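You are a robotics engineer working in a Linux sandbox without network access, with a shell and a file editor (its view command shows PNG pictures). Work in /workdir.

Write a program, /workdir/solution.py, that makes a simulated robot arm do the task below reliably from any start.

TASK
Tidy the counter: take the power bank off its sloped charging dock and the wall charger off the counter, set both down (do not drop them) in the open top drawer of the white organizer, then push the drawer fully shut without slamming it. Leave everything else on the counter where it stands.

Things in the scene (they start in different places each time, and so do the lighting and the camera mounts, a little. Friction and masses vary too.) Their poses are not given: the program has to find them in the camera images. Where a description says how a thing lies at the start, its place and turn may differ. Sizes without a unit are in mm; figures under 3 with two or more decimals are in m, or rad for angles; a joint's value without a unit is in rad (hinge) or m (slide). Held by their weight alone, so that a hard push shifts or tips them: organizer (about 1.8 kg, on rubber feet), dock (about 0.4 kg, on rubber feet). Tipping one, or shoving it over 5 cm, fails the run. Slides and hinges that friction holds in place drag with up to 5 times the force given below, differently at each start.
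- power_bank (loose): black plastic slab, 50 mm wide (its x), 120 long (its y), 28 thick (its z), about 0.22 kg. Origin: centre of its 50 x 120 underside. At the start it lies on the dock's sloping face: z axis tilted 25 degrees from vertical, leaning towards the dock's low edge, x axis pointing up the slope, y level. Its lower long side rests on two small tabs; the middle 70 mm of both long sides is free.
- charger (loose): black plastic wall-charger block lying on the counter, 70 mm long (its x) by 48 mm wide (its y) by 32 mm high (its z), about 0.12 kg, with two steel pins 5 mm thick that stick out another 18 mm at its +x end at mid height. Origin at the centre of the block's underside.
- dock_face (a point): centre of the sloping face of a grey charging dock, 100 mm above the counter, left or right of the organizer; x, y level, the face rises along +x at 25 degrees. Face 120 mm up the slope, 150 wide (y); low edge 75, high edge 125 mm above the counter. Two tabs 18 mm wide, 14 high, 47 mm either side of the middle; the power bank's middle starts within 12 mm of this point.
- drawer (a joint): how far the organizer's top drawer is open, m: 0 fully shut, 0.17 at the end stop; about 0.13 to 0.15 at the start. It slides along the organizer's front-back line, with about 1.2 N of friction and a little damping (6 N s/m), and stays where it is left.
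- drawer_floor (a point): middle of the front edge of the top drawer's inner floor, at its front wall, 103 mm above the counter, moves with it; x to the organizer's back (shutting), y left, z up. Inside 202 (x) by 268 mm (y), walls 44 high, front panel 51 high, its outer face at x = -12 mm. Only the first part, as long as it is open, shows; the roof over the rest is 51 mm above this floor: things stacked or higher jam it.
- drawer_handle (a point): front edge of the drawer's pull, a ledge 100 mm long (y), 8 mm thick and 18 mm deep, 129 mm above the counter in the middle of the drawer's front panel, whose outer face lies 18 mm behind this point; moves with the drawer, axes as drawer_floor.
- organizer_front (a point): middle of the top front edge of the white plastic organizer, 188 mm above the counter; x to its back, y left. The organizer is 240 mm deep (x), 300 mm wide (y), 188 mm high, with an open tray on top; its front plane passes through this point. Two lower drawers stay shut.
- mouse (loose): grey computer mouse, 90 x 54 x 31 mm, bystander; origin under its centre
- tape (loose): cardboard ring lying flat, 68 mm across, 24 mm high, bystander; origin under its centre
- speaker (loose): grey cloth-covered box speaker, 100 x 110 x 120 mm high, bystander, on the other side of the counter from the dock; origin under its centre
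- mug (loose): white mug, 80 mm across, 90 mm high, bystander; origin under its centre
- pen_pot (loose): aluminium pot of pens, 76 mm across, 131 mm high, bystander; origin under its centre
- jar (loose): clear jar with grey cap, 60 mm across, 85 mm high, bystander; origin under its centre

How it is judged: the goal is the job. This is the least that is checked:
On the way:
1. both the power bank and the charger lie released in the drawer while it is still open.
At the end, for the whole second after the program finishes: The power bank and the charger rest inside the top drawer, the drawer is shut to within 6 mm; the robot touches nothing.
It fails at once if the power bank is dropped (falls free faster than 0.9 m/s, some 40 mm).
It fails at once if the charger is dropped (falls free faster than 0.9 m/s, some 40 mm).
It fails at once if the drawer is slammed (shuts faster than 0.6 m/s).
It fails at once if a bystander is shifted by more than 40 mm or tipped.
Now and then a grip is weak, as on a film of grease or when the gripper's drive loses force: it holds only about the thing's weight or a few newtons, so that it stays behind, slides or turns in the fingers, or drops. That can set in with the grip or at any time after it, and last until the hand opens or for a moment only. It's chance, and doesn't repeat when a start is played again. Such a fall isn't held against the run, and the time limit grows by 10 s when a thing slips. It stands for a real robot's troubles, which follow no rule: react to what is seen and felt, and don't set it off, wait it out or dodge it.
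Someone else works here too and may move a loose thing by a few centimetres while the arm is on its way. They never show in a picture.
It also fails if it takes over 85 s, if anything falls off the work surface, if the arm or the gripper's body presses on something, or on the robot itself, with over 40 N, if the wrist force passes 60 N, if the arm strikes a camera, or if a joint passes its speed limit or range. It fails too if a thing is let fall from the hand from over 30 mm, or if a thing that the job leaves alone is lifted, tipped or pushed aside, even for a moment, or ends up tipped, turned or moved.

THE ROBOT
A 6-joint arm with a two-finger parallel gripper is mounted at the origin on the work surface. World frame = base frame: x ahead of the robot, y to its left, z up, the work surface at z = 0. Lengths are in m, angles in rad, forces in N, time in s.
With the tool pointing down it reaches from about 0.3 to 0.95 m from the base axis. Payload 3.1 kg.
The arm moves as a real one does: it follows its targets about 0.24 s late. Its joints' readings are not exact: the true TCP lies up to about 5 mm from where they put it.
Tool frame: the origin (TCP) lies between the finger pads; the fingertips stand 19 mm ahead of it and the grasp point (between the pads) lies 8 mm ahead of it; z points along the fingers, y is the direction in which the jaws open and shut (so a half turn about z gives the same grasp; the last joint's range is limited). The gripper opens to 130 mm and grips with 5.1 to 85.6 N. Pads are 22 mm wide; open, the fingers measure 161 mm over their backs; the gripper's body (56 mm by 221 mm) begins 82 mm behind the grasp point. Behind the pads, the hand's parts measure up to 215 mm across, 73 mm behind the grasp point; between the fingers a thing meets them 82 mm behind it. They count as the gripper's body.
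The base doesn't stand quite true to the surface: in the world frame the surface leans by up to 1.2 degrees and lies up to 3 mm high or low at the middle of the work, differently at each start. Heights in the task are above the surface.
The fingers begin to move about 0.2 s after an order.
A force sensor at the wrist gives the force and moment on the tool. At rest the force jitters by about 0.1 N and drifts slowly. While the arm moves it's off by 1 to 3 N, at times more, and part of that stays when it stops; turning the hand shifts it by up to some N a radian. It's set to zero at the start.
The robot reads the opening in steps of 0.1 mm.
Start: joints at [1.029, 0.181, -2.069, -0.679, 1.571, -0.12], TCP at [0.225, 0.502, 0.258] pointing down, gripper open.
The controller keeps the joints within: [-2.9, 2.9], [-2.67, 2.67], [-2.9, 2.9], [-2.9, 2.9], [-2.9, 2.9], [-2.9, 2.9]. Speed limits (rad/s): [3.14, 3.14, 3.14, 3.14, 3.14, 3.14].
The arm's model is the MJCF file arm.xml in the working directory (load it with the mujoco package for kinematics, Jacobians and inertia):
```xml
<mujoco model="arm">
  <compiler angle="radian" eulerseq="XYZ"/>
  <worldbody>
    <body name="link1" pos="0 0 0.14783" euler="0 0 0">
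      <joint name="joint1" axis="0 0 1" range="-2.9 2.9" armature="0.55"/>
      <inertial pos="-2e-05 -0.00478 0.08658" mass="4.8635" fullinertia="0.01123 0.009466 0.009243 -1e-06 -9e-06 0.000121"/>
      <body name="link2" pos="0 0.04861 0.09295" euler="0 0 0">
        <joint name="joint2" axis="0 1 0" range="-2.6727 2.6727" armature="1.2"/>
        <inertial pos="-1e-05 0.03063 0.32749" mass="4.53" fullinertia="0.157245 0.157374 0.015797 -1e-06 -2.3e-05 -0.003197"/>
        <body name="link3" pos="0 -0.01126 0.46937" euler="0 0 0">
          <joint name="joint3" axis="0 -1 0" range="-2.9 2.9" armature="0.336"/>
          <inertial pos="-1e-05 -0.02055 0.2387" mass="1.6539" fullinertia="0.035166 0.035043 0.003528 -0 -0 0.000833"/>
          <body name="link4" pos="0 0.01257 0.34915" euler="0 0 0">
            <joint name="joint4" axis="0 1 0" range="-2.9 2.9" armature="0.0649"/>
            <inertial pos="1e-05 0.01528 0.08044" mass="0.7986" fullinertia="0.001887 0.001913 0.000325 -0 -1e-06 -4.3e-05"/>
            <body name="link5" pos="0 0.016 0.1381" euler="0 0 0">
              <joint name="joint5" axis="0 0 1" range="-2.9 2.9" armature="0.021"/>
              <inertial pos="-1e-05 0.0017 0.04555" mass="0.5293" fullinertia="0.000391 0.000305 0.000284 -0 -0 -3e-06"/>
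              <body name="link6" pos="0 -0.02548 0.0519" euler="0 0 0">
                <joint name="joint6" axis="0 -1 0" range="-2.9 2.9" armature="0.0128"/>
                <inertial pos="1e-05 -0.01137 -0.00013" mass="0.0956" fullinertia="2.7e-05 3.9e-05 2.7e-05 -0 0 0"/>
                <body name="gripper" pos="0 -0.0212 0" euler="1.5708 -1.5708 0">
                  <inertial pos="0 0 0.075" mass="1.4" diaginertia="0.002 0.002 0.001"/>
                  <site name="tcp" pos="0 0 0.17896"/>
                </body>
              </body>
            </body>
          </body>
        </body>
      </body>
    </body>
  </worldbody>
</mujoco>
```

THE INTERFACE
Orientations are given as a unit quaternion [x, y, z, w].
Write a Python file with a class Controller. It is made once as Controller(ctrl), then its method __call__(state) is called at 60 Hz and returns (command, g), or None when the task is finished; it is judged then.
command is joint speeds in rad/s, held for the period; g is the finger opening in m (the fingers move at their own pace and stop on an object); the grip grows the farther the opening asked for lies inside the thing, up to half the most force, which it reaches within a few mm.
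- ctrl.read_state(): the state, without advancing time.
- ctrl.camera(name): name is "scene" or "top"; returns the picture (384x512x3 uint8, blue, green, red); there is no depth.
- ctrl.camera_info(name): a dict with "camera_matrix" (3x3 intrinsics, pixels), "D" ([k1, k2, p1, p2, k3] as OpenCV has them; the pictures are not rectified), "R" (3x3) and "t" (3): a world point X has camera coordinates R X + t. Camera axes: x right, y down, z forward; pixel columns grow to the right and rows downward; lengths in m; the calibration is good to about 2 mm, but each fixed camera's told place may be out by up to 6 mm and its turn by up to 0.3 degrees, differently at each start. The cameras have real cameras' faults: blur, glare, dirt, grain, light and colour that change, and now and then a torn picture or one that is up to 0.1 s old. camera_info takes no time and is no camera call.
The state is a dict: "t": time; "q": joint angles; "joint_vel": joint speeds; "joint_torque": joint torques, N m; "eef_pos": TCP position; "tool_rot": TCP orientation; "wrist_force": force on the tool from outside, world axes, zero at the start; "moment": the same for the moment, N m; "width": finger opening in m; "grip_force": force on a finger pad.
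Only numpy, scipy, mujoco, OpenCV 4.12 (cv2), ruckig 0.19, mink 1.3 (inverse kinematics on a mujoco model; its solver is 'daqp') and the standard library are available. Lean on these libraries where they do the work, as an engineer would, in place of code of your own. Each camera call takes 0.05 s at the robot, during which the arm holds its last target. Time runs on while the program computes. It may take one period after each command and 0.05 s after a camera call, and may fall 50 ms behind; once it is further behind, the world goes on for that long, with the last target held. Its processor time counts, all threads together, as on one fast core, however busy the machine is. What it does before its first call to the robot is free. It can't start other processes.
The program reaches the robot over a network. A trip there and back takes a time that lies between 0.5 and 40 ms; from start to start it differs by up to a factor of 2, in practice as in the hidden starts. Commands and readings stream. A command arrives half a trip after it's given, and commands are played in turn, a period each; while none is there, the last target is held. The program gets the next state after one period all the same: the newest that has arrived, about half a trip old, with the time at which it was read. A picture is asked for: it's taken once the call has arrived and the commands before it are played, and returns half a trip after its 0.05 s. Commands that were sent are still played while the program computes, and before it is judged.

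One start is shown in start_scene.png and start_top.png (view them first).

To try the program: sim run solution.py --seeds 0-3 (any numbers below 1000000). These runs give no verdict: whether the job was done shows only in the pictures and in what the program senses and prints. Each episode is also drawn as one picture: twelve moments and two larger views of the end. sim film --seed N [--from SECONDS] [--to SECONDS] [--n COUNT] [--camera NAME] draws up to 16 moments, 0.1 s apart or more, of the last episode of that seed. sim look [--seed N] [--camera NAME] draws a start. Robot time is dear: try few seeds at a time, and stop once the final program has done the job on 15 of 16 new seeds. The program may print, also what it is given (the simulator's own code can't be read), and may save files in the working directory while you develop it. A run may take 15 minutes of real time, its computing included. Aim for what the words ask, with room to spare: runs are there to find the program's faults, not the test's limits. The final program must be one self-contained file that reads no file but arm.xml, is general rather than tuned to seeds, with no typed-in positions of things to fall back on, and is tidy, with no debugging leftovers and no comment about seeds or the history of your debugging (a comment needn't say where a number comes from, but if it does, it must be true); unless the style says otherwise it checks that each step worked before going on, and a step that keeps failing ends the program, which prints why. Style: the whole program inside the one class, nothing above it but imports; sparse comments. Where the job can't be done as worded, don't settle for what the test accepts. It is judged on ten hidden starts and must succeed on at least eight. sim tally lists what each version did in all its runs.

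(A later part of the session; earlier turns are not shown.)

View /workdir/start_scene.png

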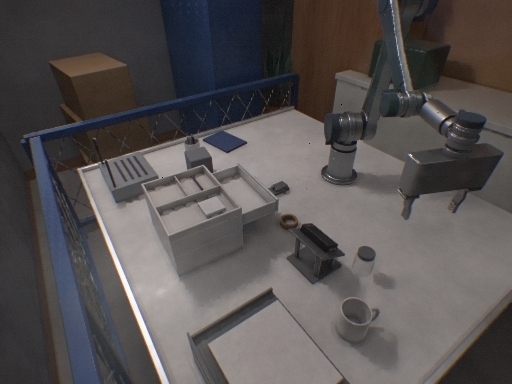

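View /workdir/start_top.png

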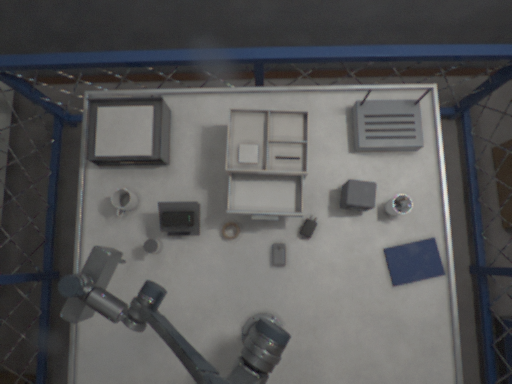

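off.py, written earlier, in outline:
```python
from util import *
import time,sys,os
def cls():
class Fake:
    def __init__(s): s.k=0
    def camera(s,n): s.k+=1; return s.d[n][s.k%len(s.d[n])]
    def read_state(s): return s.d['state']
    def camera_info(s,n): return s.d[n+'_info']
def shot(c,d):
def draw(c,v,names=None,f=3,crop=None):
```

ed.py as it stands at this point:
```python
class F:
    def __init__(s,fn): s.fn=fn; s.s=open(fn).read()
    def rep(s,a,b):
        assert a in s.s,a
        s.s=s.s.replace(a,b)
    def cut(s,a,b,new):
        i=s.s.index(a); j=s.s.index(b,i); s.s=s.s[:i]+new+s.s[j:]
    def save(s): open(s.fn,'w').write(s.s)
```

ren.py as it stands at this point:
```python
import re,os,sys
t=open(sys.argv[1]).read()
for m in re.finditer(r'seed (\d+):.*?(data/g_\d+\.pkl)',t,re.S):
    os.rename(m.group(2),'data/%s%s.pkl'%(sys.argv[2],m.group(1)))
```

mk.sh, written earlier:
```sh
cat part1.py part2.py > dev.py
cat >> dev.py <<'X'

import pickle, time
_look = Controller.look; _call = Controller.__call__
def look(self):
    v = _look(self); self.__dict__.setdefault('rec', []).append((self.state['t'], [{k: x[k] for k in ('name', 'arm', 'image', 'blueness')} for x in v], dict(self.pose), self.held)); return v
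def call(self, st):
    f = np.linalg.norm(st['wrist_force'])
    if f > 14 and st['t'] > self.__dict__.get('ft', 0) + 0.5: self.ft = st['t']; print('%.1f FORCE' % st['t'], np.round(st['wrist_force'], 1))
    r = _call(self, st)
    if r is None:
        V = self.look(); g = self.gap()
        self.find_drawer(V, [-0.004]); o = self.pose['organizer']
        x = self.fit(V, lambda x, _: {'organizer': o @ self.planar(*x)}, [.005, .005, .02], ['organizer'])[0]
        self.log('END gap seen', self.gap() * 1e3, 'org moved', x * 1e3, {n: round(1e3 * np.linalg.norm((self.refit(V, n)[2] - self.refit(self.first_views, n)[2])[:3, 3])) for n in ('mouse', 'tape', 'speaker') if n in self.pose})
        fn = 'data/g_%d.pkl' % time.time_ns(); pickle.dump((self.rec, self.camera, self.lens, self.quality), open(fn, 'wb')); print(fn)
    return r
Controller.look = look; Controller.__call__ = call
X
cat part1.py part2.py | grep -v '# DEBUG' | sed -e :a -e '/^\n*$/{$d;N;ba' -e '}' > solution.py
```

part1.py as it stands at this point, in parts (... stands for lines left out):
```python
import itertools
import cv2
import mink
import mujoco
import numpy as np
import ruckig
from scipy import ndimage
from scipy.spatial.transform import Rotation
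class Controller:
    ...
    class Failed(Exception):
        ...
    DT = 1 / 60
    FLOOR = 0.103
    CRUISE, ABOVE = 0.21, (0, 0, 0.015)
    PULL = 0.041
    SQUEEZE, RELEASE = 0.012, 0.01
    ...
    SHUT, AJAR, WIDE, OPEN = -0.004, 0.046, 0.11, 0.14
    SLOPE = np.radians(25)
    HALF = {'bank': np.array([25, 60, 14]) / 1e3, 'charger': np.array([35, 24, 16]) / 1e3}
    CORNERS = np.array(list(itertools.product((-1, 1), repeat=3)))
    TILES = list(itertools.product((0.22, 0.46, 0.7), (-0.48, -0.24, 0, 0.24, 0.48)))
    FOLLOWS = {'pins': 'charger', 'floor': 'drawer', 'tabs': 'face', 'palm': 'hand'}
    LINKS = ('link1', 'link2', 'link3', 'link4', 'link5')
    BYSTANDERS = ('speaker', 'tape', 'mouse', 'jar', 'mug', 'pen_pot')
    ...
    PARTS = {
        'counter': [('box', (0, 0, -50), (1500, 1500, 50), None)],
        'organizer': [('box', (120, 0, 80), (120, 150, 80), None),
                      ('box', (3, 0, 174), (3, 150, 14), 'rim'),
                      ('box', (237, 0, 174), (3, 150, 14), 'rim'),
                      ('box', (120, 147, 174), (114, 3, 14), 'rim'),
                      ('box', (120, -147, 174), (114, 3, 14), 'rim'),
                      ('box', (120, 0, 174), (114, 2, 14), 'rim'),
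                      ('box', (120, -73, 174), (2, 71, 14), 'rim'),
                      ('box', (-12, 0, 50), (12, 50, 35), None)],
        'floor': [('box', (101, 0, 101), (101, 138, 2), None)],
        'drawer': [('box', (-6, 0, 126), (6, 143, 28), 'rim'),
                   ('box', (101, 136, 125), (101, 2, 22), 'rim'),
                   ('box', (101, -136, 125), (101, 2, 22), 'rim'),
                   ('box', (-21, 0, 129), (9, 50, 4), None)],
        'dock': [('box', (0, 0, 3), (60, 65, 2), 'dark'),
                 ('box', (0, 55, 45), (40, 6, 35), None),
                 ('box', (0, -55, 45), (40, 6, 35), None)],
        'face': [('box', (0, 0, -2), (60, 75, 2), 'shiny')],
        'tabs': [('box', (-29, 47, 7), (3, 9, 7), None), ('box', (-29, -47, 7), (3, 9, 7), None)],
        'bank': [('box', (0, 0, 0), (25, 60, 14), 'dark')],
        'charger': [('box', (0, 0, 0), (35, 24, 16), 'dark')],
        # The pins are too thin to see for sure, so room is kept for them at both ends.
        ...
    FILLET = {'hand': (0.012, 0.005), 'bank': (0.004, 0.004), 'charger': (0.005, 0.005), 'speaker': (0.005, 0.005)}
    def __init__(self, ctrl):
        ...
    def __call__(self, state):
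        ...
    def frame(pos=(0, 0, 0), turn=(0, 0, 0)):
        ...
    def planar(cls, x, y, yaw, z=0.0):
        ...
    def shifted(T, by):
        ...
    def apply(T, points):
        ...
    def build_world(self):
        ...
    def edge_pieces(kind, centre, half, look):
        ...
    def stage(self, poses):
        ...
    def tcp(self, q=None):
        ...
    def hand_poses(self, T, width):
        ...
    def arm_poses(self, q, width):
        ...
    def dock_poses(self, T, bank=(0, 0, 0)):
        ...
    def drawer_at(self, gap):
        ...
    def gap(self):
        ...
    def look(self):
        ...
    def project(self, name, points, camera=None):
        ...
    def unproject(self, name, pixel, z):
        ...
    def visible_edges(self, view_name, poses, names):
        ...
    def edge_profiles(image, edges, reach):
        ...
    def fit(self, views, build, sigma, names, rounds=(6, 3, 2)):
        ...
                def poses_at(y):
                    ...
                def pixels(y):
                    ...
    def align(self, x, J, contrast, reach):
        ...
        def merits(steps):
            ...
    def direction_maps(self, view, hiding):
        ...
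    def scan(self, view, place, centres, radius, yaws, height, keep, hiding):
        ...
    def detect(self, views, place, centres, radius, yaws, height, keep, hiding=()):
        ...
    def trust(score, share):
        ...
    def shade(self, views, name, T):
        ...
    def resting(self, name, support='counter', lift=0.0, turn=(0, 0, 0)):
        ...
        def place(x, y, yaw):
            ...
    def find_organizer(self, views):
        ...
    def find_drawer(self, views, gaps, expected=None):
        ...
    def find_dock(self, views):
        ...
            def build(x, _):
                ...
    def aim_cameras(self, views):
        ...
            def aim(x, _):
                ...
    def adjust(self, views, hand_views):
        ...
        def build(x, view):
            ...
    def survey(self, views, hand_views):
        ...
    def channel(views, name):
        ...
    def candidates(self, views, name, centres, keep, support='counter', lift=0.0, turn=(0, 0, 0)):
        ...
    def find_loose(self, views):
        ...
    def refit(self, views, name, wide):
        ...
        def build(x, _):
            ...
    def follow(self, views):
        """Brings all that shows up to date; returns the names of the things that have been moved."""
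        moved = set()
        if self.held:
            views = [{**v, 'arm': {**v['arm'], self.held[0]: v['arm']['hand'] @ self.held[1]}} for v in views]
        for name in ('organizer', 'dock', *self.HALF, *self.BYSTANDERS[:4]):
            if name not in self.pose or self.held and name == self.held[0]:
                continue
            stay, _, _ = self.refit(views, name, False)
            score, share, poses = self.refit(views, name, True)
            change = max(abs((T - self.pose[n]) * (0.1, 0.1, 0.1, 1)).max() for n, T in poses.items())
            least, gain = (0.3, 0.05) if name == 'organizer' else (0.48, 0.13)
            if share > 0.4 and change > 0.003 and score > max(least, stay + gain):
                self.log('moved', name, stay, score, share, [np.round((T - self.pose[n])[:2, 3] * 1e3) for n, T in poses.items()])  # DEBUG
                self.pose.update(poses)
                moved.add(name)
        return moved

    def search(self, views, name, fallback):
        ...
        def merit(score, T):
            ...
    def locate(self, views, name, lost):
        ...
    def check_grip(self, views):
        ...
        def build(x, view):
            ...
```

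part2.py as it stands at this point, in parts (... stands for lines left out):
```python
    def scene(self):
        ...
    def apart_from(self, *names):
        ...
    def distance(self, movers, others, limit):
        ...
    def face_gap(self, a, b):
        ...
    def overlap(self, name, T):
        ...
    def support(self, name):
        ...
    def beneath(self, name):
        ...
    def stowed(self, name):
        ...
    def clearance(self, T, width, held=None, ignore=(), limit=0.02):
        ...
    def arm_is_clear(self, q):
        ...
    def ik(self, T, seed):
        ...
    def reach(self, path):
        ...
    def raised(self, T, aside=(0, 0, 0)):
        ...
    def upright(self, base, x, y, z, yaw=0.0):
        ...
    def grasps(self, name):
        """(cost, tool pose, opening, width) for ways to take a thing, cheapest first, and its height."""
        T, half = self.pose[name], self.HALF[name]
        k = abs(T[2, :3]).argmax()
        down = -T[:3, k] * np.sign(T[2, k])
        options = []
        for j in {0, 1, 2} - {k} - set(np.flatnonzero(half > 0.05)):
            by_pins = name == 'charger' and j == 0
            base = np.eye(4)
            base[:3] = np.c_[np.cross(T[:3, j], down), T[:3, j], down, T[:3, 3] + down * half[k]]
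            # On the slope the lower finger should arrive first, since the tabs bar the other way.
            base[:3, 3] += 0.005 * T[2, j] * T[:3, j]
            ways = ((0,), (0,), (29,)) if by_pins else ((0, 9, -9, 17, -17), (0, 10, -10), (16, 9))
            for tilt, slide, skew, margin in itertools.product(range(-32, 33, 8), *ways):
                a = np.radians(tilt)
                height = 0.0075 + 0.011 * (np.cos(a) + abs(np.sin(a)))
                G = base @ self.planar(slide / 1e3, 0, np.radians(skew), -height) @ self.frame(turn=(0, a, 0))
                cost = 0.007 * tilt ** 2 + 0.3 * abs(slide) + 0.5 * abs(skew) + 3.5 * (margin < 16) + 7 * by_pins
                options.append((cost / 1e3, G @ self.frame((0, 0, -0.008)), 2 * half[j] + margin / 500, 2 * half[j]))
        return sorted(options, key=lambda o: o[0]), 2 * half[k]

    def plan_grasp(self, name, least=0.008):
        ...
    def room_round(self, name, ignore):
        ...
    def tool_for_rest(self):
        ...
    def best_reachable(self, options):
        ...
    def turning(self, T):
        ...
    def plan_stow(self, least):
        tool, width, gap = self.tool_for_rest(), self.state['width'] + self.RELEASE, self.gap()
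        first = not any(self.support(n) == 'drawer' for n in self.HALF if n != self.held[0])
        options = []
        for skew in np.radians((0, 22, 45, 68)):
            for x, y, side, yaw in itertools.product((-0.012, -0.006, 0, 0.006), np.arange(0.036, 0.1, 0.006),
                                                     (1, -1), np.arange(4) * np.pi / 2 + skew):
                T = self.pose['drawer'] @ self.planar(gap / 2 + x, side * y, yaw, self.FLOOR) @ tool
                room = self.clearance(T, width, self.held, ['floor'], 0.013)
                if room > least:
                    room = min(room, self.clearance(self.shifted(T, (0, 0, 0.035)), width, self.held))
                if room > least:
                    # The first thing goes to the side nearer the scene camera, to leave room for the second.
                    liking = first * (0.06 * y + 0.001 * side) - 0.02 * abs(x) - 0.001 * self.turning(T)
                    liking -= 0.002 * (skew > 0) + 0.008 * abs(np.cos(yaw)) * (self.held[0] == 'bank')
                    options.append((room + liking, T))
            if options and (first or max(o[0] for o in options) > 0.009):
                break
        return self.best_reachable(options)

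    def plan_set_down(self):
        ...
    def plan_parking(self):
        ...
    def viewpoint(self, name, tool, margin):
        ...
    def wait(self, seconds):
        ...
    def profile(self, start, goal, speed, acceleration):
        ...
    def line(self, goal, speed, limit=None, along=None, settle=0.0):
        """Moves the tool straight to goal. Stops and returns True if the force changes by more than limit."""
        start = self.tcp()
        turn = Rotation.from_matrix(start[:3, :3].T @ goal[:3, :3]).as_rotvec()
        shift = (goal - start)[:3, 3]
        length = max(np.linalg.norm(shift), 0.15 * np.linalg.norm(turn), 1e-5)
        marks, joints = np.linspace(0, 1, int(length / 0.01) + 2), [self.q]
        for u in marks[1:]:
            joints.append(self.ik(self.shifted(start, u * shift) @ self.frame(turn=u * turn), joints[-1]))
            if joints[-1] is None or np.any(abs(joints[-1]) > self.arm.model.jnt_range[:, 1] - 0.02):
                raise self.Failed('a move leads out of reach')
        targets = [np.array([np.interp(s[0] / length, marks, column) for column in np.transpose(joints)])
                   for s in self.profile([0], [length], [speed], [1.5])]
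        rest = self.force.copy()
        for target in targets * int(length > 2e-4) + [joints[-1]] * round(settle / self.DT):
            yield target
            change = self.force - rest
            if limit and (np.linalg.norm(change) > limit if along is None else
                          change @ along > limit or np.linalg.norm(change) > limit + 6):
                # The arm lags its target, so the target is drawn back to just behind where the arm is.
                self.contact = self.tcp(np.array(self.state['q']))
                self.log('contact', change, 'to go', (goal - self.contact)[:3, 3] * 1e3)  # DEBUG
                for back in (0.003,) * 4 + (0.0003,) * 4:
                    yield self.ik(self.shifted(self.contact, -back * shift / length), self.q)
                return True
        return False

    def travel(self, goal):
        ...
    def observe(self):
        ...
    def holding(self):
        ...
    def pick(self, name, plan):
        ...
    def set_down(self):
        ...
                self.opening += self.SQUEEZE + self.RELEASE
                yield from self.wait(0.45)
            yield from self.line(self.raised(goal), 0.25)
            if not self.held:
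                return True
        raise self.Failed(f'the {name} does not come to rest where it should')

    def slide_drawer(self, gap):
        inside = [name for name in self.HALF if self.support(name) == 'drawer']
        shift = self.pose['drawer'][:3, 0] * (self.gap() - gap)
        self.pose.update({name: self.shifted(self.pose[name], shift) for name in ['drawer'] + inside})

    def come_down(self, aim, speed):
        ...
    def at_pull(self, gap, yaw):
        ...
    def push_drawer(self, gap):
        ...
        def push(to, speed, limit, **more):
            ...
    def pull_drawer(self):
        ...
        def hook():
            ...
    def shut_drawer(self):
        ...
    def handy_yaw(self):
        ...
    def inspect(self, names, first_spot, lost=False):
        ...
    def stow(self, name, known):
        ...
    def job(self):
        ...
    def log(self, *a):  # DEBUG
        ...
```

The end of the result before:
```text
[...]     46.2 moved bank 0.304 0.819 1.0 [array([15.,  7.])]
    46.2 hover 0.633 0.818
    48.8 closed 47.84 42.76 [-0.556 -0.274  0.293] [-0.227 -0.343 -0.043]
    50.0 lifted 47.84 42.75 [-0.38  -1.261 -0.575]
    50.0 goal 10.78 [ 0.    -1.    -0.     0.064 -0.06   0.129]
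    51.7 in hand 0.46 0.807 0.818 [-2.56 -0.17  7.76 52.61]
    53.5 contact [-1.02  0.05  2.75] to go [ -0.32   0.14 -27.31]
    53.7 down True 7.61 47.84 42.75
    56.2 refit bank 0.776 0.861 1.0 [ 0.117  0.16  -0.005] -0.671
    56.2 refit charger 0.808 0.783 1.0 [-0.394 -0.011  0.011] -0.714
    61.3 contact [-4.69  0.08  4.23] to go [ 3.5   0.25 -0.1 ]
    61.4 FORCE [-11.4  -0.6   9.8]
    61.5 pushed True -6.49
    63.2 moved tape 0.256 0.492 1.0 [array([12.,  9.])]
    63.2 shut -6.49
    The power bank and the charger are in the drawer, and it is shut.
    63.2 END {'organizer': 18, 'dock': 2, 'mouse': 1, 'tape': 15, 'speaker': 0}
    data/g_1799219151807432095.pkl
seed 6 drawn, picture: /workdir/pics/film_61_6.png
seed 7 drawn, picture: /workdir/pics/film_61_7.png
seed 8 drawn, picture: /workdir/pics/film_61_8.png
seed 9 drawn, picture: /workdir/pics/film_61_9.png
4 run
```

```bash
cd /workdir; cat > v3.py <<'E'
from off import *
ims=[]
for s in sys.argv[1:]:
    c=cls()(Fake()); rec,c.camera,c.lens,c.quality=pickle.load(open(f'data/r{s}.pkl','rb'))
    for k in(0,-1):
      c.pose=rec[2][2]
      for v in c.channel(rec[k][1],'tape'):
        im=draw(c,v,['tape'],f=7); uv=c.project(v['name'],c.pose['tape'][:3,3])*7
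        ims.append(cv2.getRectSubPix(im,(360,360),tuple(map(float,uv))))
grid(ims,4)
E
python v3.py 7 8 9
```

View /workdir/pics/z.png

View /workdir/pics/film_61_9.png

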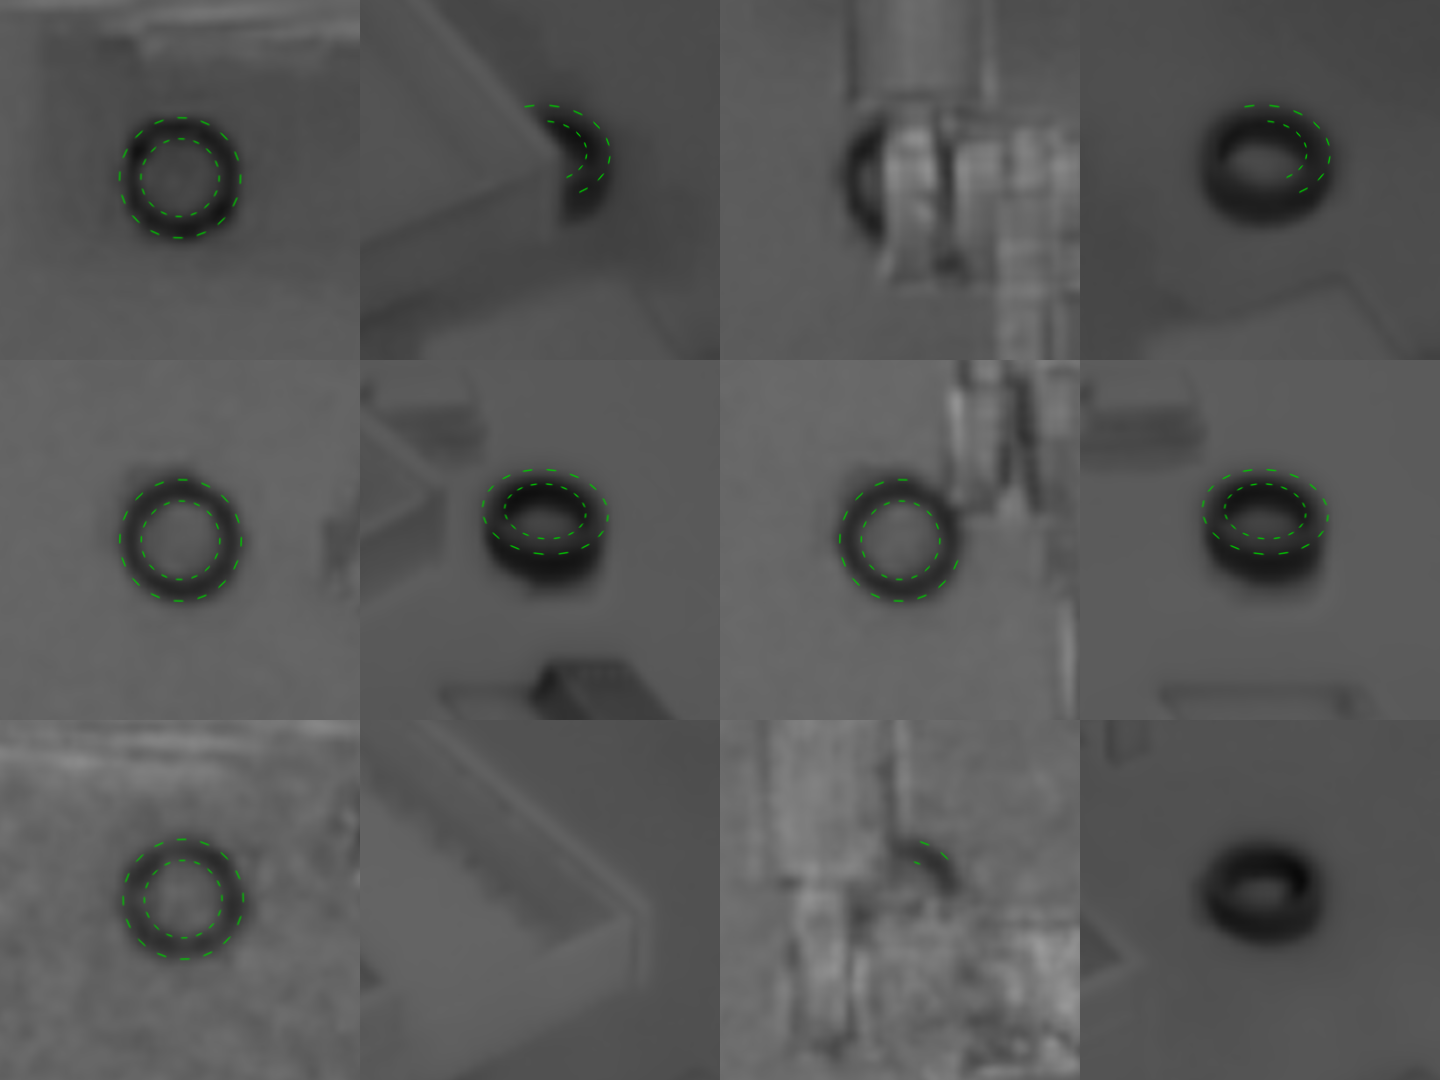

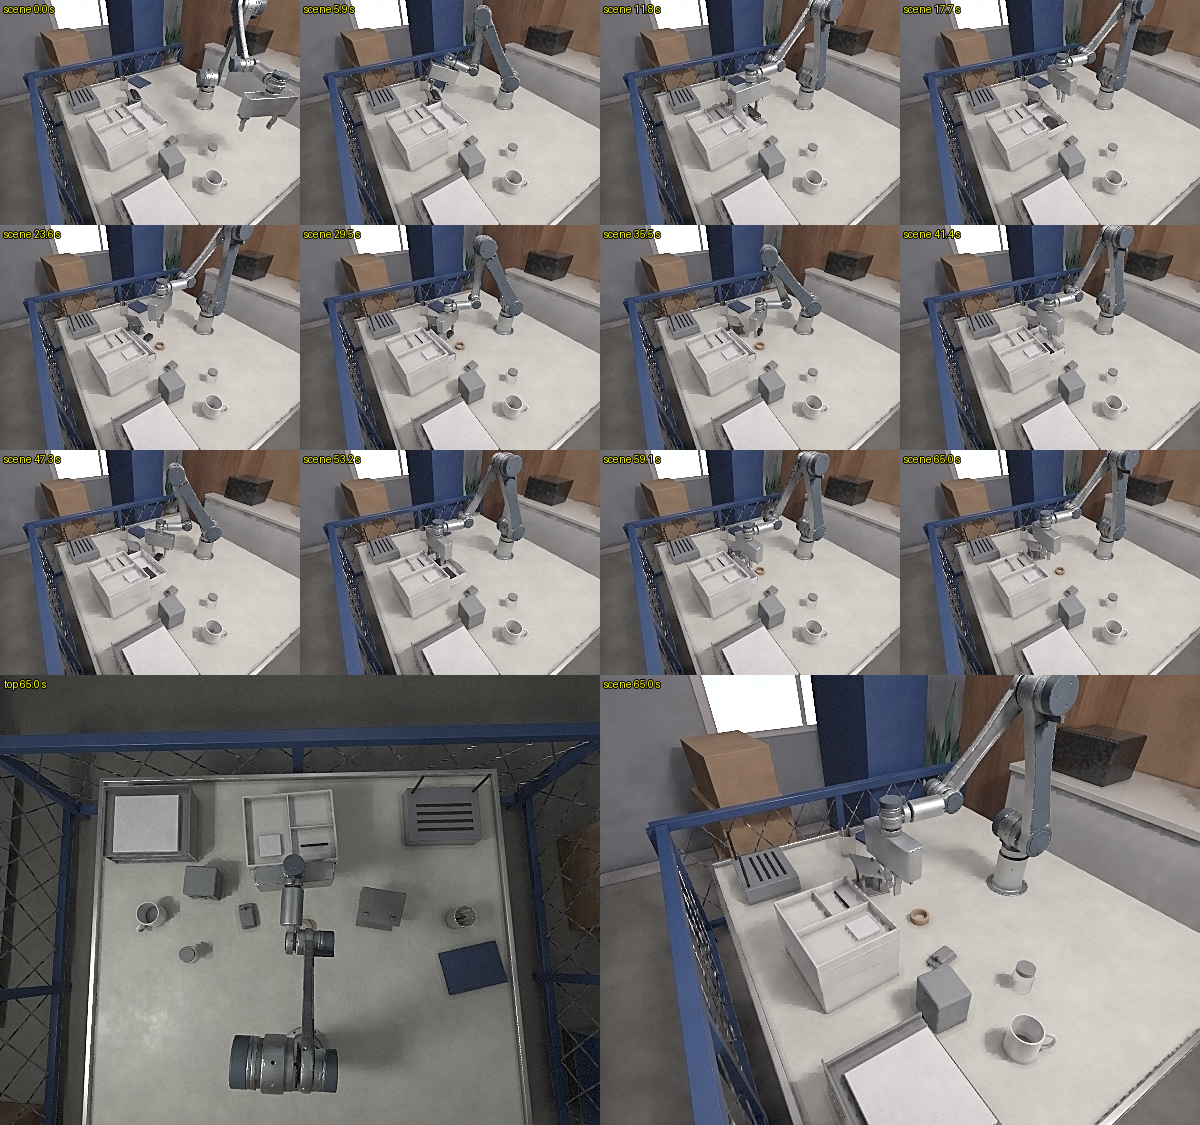

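```bash
cd /workdir; python - <<'E'
from ed import F
f=F('part1.py')
f.rep("""            stay, _, _ = self.refit(views, name, False)
            score, share, poses = self.refit(views, name, True)
""","""            used = views[:1] if name in self.BYSTANDERS else views
            stay, _, _ = self.refit(used, name, False)
            score, share, poses = self.refit(used, name, True)
""")
f.rep("if share > 0.4 and change","if share > 0.8 / len(used) and change")
f.save()
f=F('part2.py')
f.rep("height = 0.0075 + 0.011","height = tips + 0.011")
f.rep("        options = []\n        for j in {0, 1, 2}","        tips = 0.009 if name == 'bank' else 0.0065\n        options = []\n        for j in {0, 1, 2}")
f.rep("            change = self.force - rest\n","            if self.held and shift[2] < 0 and not self.holding():\n                break\n            change = self.force - rest\n")
f.cut("    def pick(","    def slide_drawer",'''    def approach(self, name, plan):
        """Brings the open fingers round a thing; False if it turns out not to be where it was."""
        grasp, hover, out, top = plan['path']
        aimed, self.opening = self.pose[name], plan['opening']
        yield from self.travel(top)
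        yield from self.wait(0.15)
        if (yield from self.line(out, 0.2, 10)) or (yield from self.line(hover, 0.1, 10)):
            return False
        views = yield from self.observe()
        moved = self.follow(views)
        score, share, _ = self.refit(views, name, False)
        self.log('hover', score, share)  # DEBUG
        if (np.linalg.norm((self.pose[name] - aimed) * (0.03, 0.03, 0.03, 1)) > 0.007
                or share > 0.6 and score < 0.25
                or moved and self.clearance(grasp, self.opening, None, [name, self.beneath(name)]) < 0.002):
            return False
        if (yield from self.line(grasp, 0.025, 4, settle=0.15)):
            if np.linalg.norm((self.contact - grasp)[:3, 3]) > 0.008:
                return False
            yield from self.line(self.contact @ self.frame((0, 0, -0.007)), 0.05)
        return True

    def close(self, plan):
        """Grips, and grips again if the hold feels weak; tells whether the width is that of the thing."""
        for attempt in range(3):
            while self.opening > plan['width'] - self.SQUEEZE:
                self.opening -= 0.09 * self.DT
                yield self.q
            yield from self.wait(0.3)
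            self.log('closed', self.state['width'] * 1e3, self.state['grip_force'], self.force)  # DEBUG
            if self.state['grip_force'] > 15 or not self.holding() or attempt == 2:
                break
            self.opening = min(plan['opening'], self.state['width'] + 2 * self.RELEASE)
            yield from self.wait(0.45)
        return -0.004 < self.state['width'] - plan['width'] < (0.023 if plan['width'] > 0.06 else 0.008)

    def pick(self, name, plan):
        grasp, hover, out, top = plan['path']
        self.log('pick', name, plan['dbg'], self.pose[name][:3, 3])  # DEBUG
        if (yield from self.approach(name, plan)) and (yield from self.close(plan)):
            # The jaws have centred the thing and squared it up.
            held = np.linalg.inv(grasp) @ self.pose[name]
            across = held[:3, abs(held[1, :3]).argmax()]
            held = self.frame(turn=np.cross(across * np.sign(across[1]), (0, 1, 0))) @ held
            held[1, 3] = 0
            self.held = name, held
        else:
            self.opening = plan['opening']
            yield from self.wait(0.4)
        if self.tcp()[2, 3] < hover[2, 3] + 0.005:
            yield from self.line(hover, 0.15)
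            yield from self.line(out, 0.2)
        yield from self.line(top, 0.3, 15)
        self.log('lifted', self.state['width'] * 1e3, self.state['grip_force'])  # DEBUG
        return self.held is not None

    def set_down(self):
        """Lowers the held thing until it is felt to rest and lets go; False if it was lost on the way."""
        name = self.held[0]
        for leeway in (0.014, 0.02, 0.02):
            if not self.holding():
                return False
            goal = self.plan_set_down()
            yield from self.travel(self.raised(goal))
            views = self.holding() and (yield from self.observe())
            if not self.holding():
                return False
            if self.check_grip(views) | bool(self.follow(views)):
                goal = self.plan_set_down()
                yield from self.travel(self.raised(goal))
                yield from self.wait(0.25)
            just_above, below = (self.shifted(goal, (0, 0, z)) for z in (0.011, -0.02))
            touched = yield from self.line(just_above, 0.8 * (self.tcp() - goal)[2, 3], 7, settle=0.2)
            if not touched and self.holding():
                touched = yield from self.line(below, 0.012, 2.5, (0, 0, 1), 0.2)
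            self.log('down', touched, (self.tcp() - goal)[2, 3] * 1e3, self.state['width'] * 1e3, self.state['grip_force'])  # DEBUG
            if touched and self.contact[2, 3] < goal[2, 3] + leeway:
                self.pose[name], self.held = goal @ self.held[1], None
                self.opening = self.state['width'] + self.RELEASE
                yield from self.wait(0.45)
            yield from self.line(self.raised(goal), 0.25)
            if not self.held:
                return True
        raise self.Failed(f'the {name} does not come to rest where it should')

''')
f.save()
f=F('mk.sh'); f.rep("V = self.look()","V = self.look()[:1]"); f.rep("> .7","> .8")
f.s+='''cp dev.py slip.py; cat >> slip.py <<'X'
_c2 = Controller.__call__
def call2(self, st):
    r = _c2(self, st); D = self.__dict__
    who, delay = eval(open('slip.txt').read()) if 'cfg' not in D else D['cfg']; D['cfg'] = who, delay
    if self.held and self.held[0] == who: D.setdefault('t0', st['t'])
    if r is not None and 't0' in D and 0 < st['t'] - D['t0'] - delay < 0.3: return r[0], 0.053
    return r
Controller.__call__ = call2
X
'''
f.save()
E
sh mk.sh; echo "'bank',1.3" > slip.txt; sim run slip.py --seeds 10-10 | tee r.log; python ren.py r.log r;  echo "'charger',0.2" > slip.txt; sim run slip.py --seeds 11-11 | tee r.log; python ren.py r.log r
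```

```text
seed 10: ran (77.41 s, 4.22 s of it while the program computed)
  peaks (forces smoothed over 0.04 s; joint_speed as a share of its limit): {'wrist_N': 17.81, 'joint_speed': 0.77}
  printed:
    2.4 survey 0.137 {'bank': (0.77), 'charger': (0.87)} [0.56, 0.42, 0.28, 0.11, 0.05] []
    2.4 pick bank (18.65, 0.44, (0, 0), (25.21), 50) [0.452 0.286 0.117]
    6.4 hover 0.818 0.933
    8.8 closed 49.79 42.79 [ 0.694 -0.352  0.021]
    9.8 lifted 49.79 42.79
    9.8 goal 9.42 [ 1.    -0.     0.     0.057  0.061  0.132]
    The bank slipped out of the fingers.
    12.6 refit bank 0.045 0.772 0.967 [-0.779 -0.093  0.012] -0.018
    12.6 search bank 1.044 [0.403 0.177 0.019] [-0.005 -0.016  1.   ]
    14.7 moved mouse 0.082 0.761 0.864 [array([ -9., -27.])]
    17.8 pushed False 46.0
    20.3 refit bank 0.845 0.772 1.0 [ 0.196  0.166 -0.002] -0.696
    20.3 pick bank ((3.63), 5.54, (0, 0), (7.08), 50) [0.404 0.177 0.019]
    23.1 hover 0.759 0.467
    25.6 closed 49.79 42.73 [ 0.316 -0.075  0.181]
    26.8 lifted 49.79 42.73
    26.8 goal 20.0 [-0.866  0.5   -0.    -0.285  0.226  0.029]
    29.3 in hand 0.702 0.795 0.667 [ -0.49   0.92   3.05 -29.16]
    32.1 contact [-0.77 -0.65  3.66] to go [ -0.25  -0.05 -20.52]
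    32.2 down True 0.816 49.79 42.73
    40.9 pulled 144.26
    40.9 pick bank (20.0, 0.44, (0, 0), (8.33), 50) [0.309 0.156 0.02 ]
    43.9 hover 0.756 0.833
    46.3 closed 49.79 42.74 [-0.327 -0.311  0.717]
    47.6 lifted 49.79 42.73
    47.6 goal 12.45 [ 1.     0.    -0.     0.06   0.061  0.132]
    49.2 in hand 0.766 0.838 0.867 [ 4.44  0.34  0.16 17.05]
    51.7 contact [-0.58  0.52  3.08] to go [ -0.49   1.48 -23.11]
    51.8 down True 3.41 49.79 42.73
    54.5 refit charger 0.842 0.875 1.0 [ 0.017 -0.147 -0.001] -0.624
    54.5 pick charger (20.0, 0.0, (-0.02, 0), (0.96), 48) [ 0.397 -0.213  0.019]
    57.7 hover 0.623 0.136
    60.3 closed 47.84 42.8 [-0.072  0.07   1.585]
    62.0 lifted 47.84 42.8
    62.0 goal 13.88 [ 0.    -1.     0.     0.072 -0.054  0.128]
    63.6 in hand 0.568 0.764 0.864 [-4.4  -0.11  6.07 41.72]
    66.0 contact [-0.83  0.59  2.83] to go [ -0.32   0.05 -22.98]
    66.2 down True 3.28 47.84 42.8
    68.7 refit bank 0.752 0.772 1.0 [ 0.933  0.618 -0.012] -0.6
    68.7 refit charger 0.76 0.875 1.0 [0.5  2.34 0.  ] -0.739
    73.8 contact [-4.84  0.99  3.07] to go [ 5.29 -0.51  0.  ]
    73.8 FORCE [-10.9   1.7  10.2]
    73.9 pushed True -4.69
    75.6 shut -4.69
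    The power bank and the charger are in the drawer, and it is shut.
    75.6 END {'organizer': 1, 'mouse': 30, 'speaker': 1}
    data/g_1799219295091736404.pkl
seed 10 drawn, picture: /workdir/pics/film_62_10.png
1 run
seed 11: ran (47.53 s, 2.97 s of it while the program computed)
  peaks (forces smoothed over 0.04 s; joint_speed as a share of its limit): {'wrist_N': 13.46, 'joint_speed': 0.72}
  printed:
    2.4 survey 0.131 {'bank': (0.65), 'charger': (0.87)} [0.56, 0.56, 0.56, 0.21, 0.2] ['mug']
    2.4 pick bank (20.0, 0.0, (0, 0), (25.42), 50) [0.572 0.371 0.107]
    6.4 hover 0.623 0.9
    8.8 closed 49.79 42.79 [-0.79   0.031 -0.304]
    9.8 lifted 49.79 42.8
    9.8 goal 8.0 [ 1.    -0.     0.     0.066  0.066  0.131]
    11.7 in hand 0.714 0.811 0.867 [ 2.6   0.76  4.18 20.42]
    14.1 contact [-0.99  0.53  2.53] to go [ -0.37   0.05 -24.  ]
    14.2 down True 4.3 49.79 42.8
    17.0 refit charger 0.88 0.877 1.0 [0.003 0.001 0.   ] -0.906
    17.0 pick charger (18.63, 0.0, (0, 0), (0.53), 48) [ 0.44  -0.087  0.014]
    19.6 hover 0.828 0.5
    22.2 closed 47.84 42.78 [-0.466  0.359  0.254]
    23.5 lifted 34.99 0.0
    The charger slipped out of the fingers.
    25.1 refit charger 0.844 0.877 1.0 [-1.97  4.88 -0.04] -0.918
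    25.1 search charger 1.459 [ 0.436 -0.08   0.014] [ 0.009 -0.     1.   ]
    25.1 pick charger (20.0, 0.0, (0, 0), (0.53), 48) [ 0.436 -0.08   0.014]
    28.4 hover 0.855 0.591
    31.0 closed 47.84 42.78 [-0.477  0.35   0.319]
    32.3 lifted 47.84 42.77
    32.3 goal 12.51 [ 0.    -1.     0.     0.066 -0.054  0.128]
    33.9 in hand 0.597 0.693 0.773 [-0.76 -0.08  5.46 11.79]
    36.5 contact [-0.73  0.18  3.11] to go [ -0.35  -2.46 -22.41]
    36.6 down True 2.71 47.84 42.79
    39.1 refit bank 0.604 0.65 0.833 [1.59 2.77 0.  ] -0.64
    39.1 refit charger 0.725 0.877 1.0 [2.85 5.61 0.  ] -0.518
    43.9 contact [-4.83 -0.39  3.22] to go [ 6.29 -3.16  0.07]
    44.0 FORCE [-12.5  -0.8   8.8]
    44.1 pushed True -3.39
    45.8 shut -3.39
    The power bank and the charger are in the drawer, and it is shut.
    45.8 END {'organizer': 1, 'mouse': 1, 'speaker': 1}
    data/g_1799219350434196476.pkl
seed 11 drawn, picture: /workdir/pics/film_63_11.png
1 run
```

View /workdir/pics/film_62_10.png

```bash
cd /workdir; echo "'bank',1.65" > slip.txt; sim run slip.py --seeds 15-16 | tee r.log; python ren.py r.log r
```

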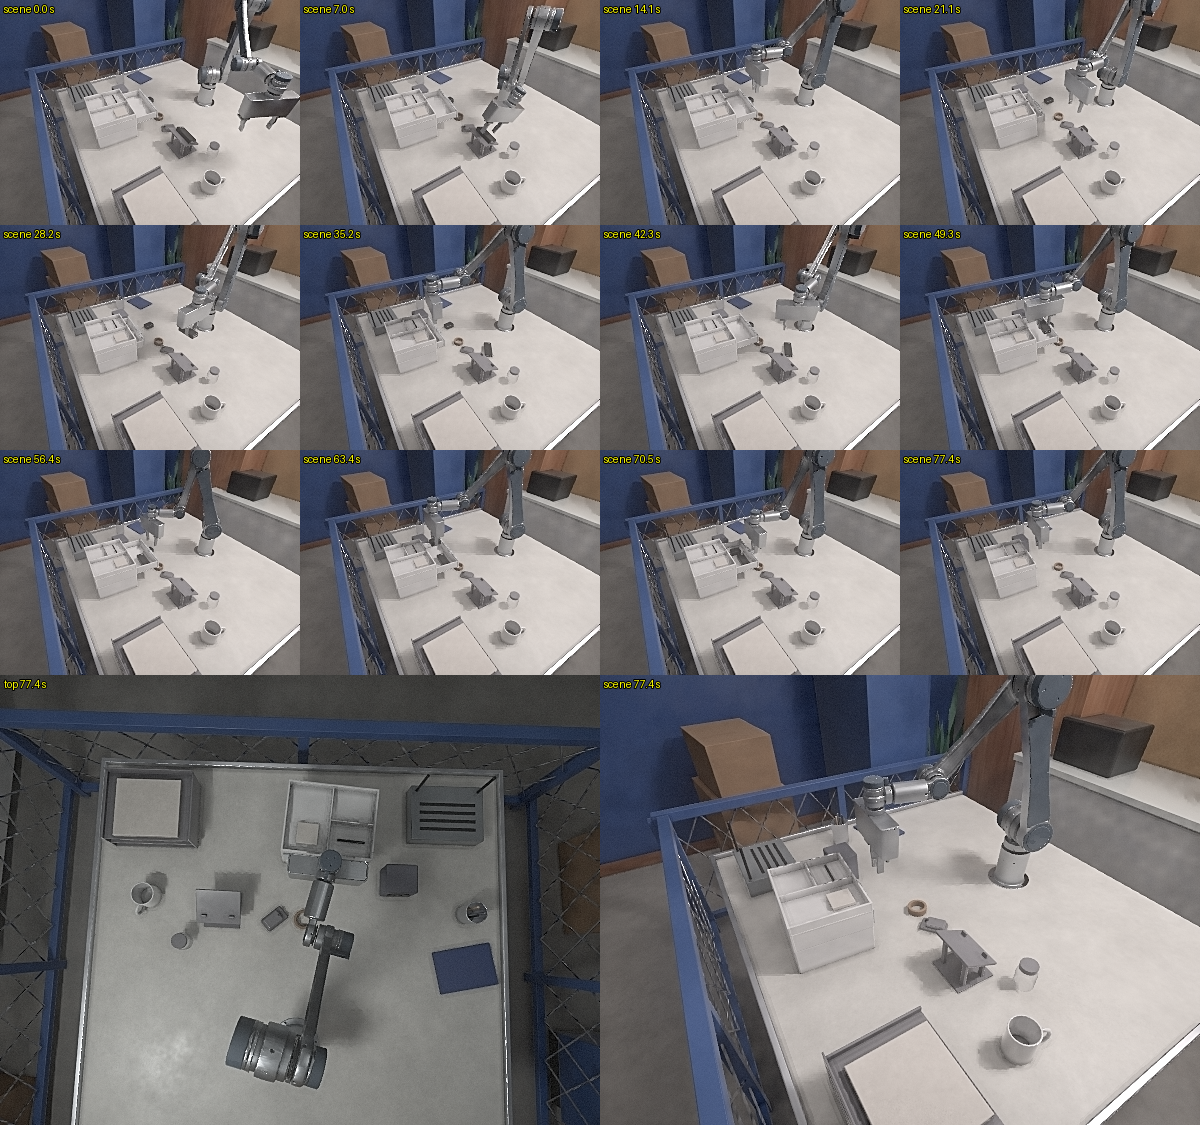

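```text
seed 15: ran (37.96 s, 2.84 s of it while the program computed)
  peaks (forces smoothed over 0.04 s; joint_speed as a share of its limit): {'wrist_N': 16.34, 'joint_speed': 0.76}
  printed:
    2.4 survey 0.136 {'bank': (0.71), 'charger': (0.84)} [0.61, 0.31, 0.28, 0.17, 0.16] []
    2.4 pick bank (19.83, 0.0, (0, 0), (24.83), 50) [0.515 0.455 0.116]
    6.4 hover 0.682 0.9
    8.8 closed 49.79 42.74 [-0.131 -0.208  0.84 ]
    9.8 lifted 49.79 42.72
    9.8 goal 10.18 [ 1.    -0.    -0.     0.056  0.06   0.131]
    The bank slipped out of the fingers.
    13.5 moved bank 0.285 0.814 0.967 [array([  2., -10.])]
    13.5 refit bank 0.812 0.713 0.967 [ 0.067 -0.016 -0.   ] -0.817
    13.5 search bank 1.462 [0.615 0.21  0.118] [-0.007  0.014  1.   ]
    15.8 refit charger 0.811 0.84 1.0 [0.02  0.175 0.003] -1.021
    15.8 pick charger (20.0, 0.0, (0, 0), (0.89), 48) [ 0.509 -0.152  0.012]
    18.5 hover 0.788 0.682
    21.1 closed 47.84 42.78 [ 0.038 -0.782  0.917]
    22.4 lifted 47.84 42.77
    22.4 goal 14.57 [ 0.    -1.    -0.     0.068 -0.066  0.128]
    24.1 in hand 0.601 0.693 0.727 [-3.62  0.    3.53 -7.14]
    26.6 contact [-0.81 -0.18  2.57] to go [ -0.37  -0.2  -22.52]
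    26.8 down True 2.82 47.84 42.76
    29.2 refit bank 0.896 0.713 0.833 [-0.104 -0.036 -0.   ] -0.778
    29.2 refit charger 0.849 0.84 1.0 [-1.304  1.96   0.034] -0.813
    34.4 FORCE [-10.5  -1.8  10. ]
    34.4 contact [-5.5  -0.94  4.08] to go [ 4.76 -0.97 -0.27]
    34.5 pushed True -5.16
    36.2 shut -5.16
    The power bank and the charger are in the drawer, and it is shut.
    36.2 END {'organizer': 0, 'mouse': 1, 'speaker': 0}
    data/g_1799219454379838000.pkl
seed 16: ran (38.36 s, 3.39 s of it while the program computed)
  peaks (forces smoothed over 0.04 s; joint_speed as a share of its limit): {'wrist_N': 12.97, 'joint_speed': 0.71}; upsets: ['organizer was moved 20 mm at 10.7 s']
  printed:
    2.4 survey 0.138 {'bank': (0.71), 'charger': (0.78)} [0.56, 0.27, 0.17, 0.07, 0.07] []
    2.4 pick bank (20.0, 2.69, (0, 0), (24.32), 50) [ 0.537 -0.286  0.12 ]
    6.4 hover 0.724 1.0
    8.8 closed 49.79 42.78 [-0.865  1.51  -0.057]
    9.8 lifted 49.79 42.76
    9.8 goal 10.93 [-1.     0.    -0.     0.057  0.051  0.131]
    The bank slipped out of the fingers.
    13.4 moved organizer 0.283 0.474 0.926 [array([20., -4.]), array([20., -4.])]
    13.4 moved bank 0.25 0.635 1.0 [array([12., -6.])]
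    13.4 refit bank 0.633 0.72 1.0 [ 0.076  0.006 -0.001] -0.659
    13.4 search bank 1.305 [0.602 0.078 0.121] [-0.015 -0.005  1.   ]
    16.2 refit charger 0.832 0.789 1.0 [-0.088 -0.066  0.002] -0.672
    16.2 pick charger (20.0, 0.0, (0, 0), (0.87), 48) [ 0.374 -0.211  0.025]
    18.7 hover 0.851 0.909
    21.3 closed 47.84 42.79 [-1.153  0.204  0.884]
    22.6 lifted 47.84 42.79
    22.6 goal 11.08 [ 0.    -1.    -0.     0.068 -0.078  0.128]
    24.3 in hand 0.258 0.598 0.773 [  1.13  -0.23   7.55 -23.86]
    26.6 contact [-0.52  0.75  2.95] to go [ -0.78  -2.75 -25.21]
    26.7 down True 5.51 47.84 42.78
    29.2 refit bank 0.756 0.72 0.833 [-0.549 -0.165  0.009] -0.559
    29.2 refit charger 0.514 0.789 0.818 [ 2.68  6.28 -0.08] -0.37
    29.2 search charger 1.086 [ 0.621 -0.03   0.123] [-0.013 -0.008  1.   ]
    34.8 contact [-5.37 -0.11  4.1 ] to go [ 5.35 -3.32  0.09]
    34.8 FORCE [-11.5   0.3   8.7]
    34.9 pushed True -4.52
    36.6 shut -4.52
    The power bank and the charger are in the drawer, and it is shut.
    36.6 END {'organizer': 20, 'speaker': 2}
    data/g_1799219455902911149.pkl
seed 15 drawn, picture: /workdir/pics/film_65_15.png
seed 16 drawn, picture: /workdir/pics/film_65_16.png
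2 run
```

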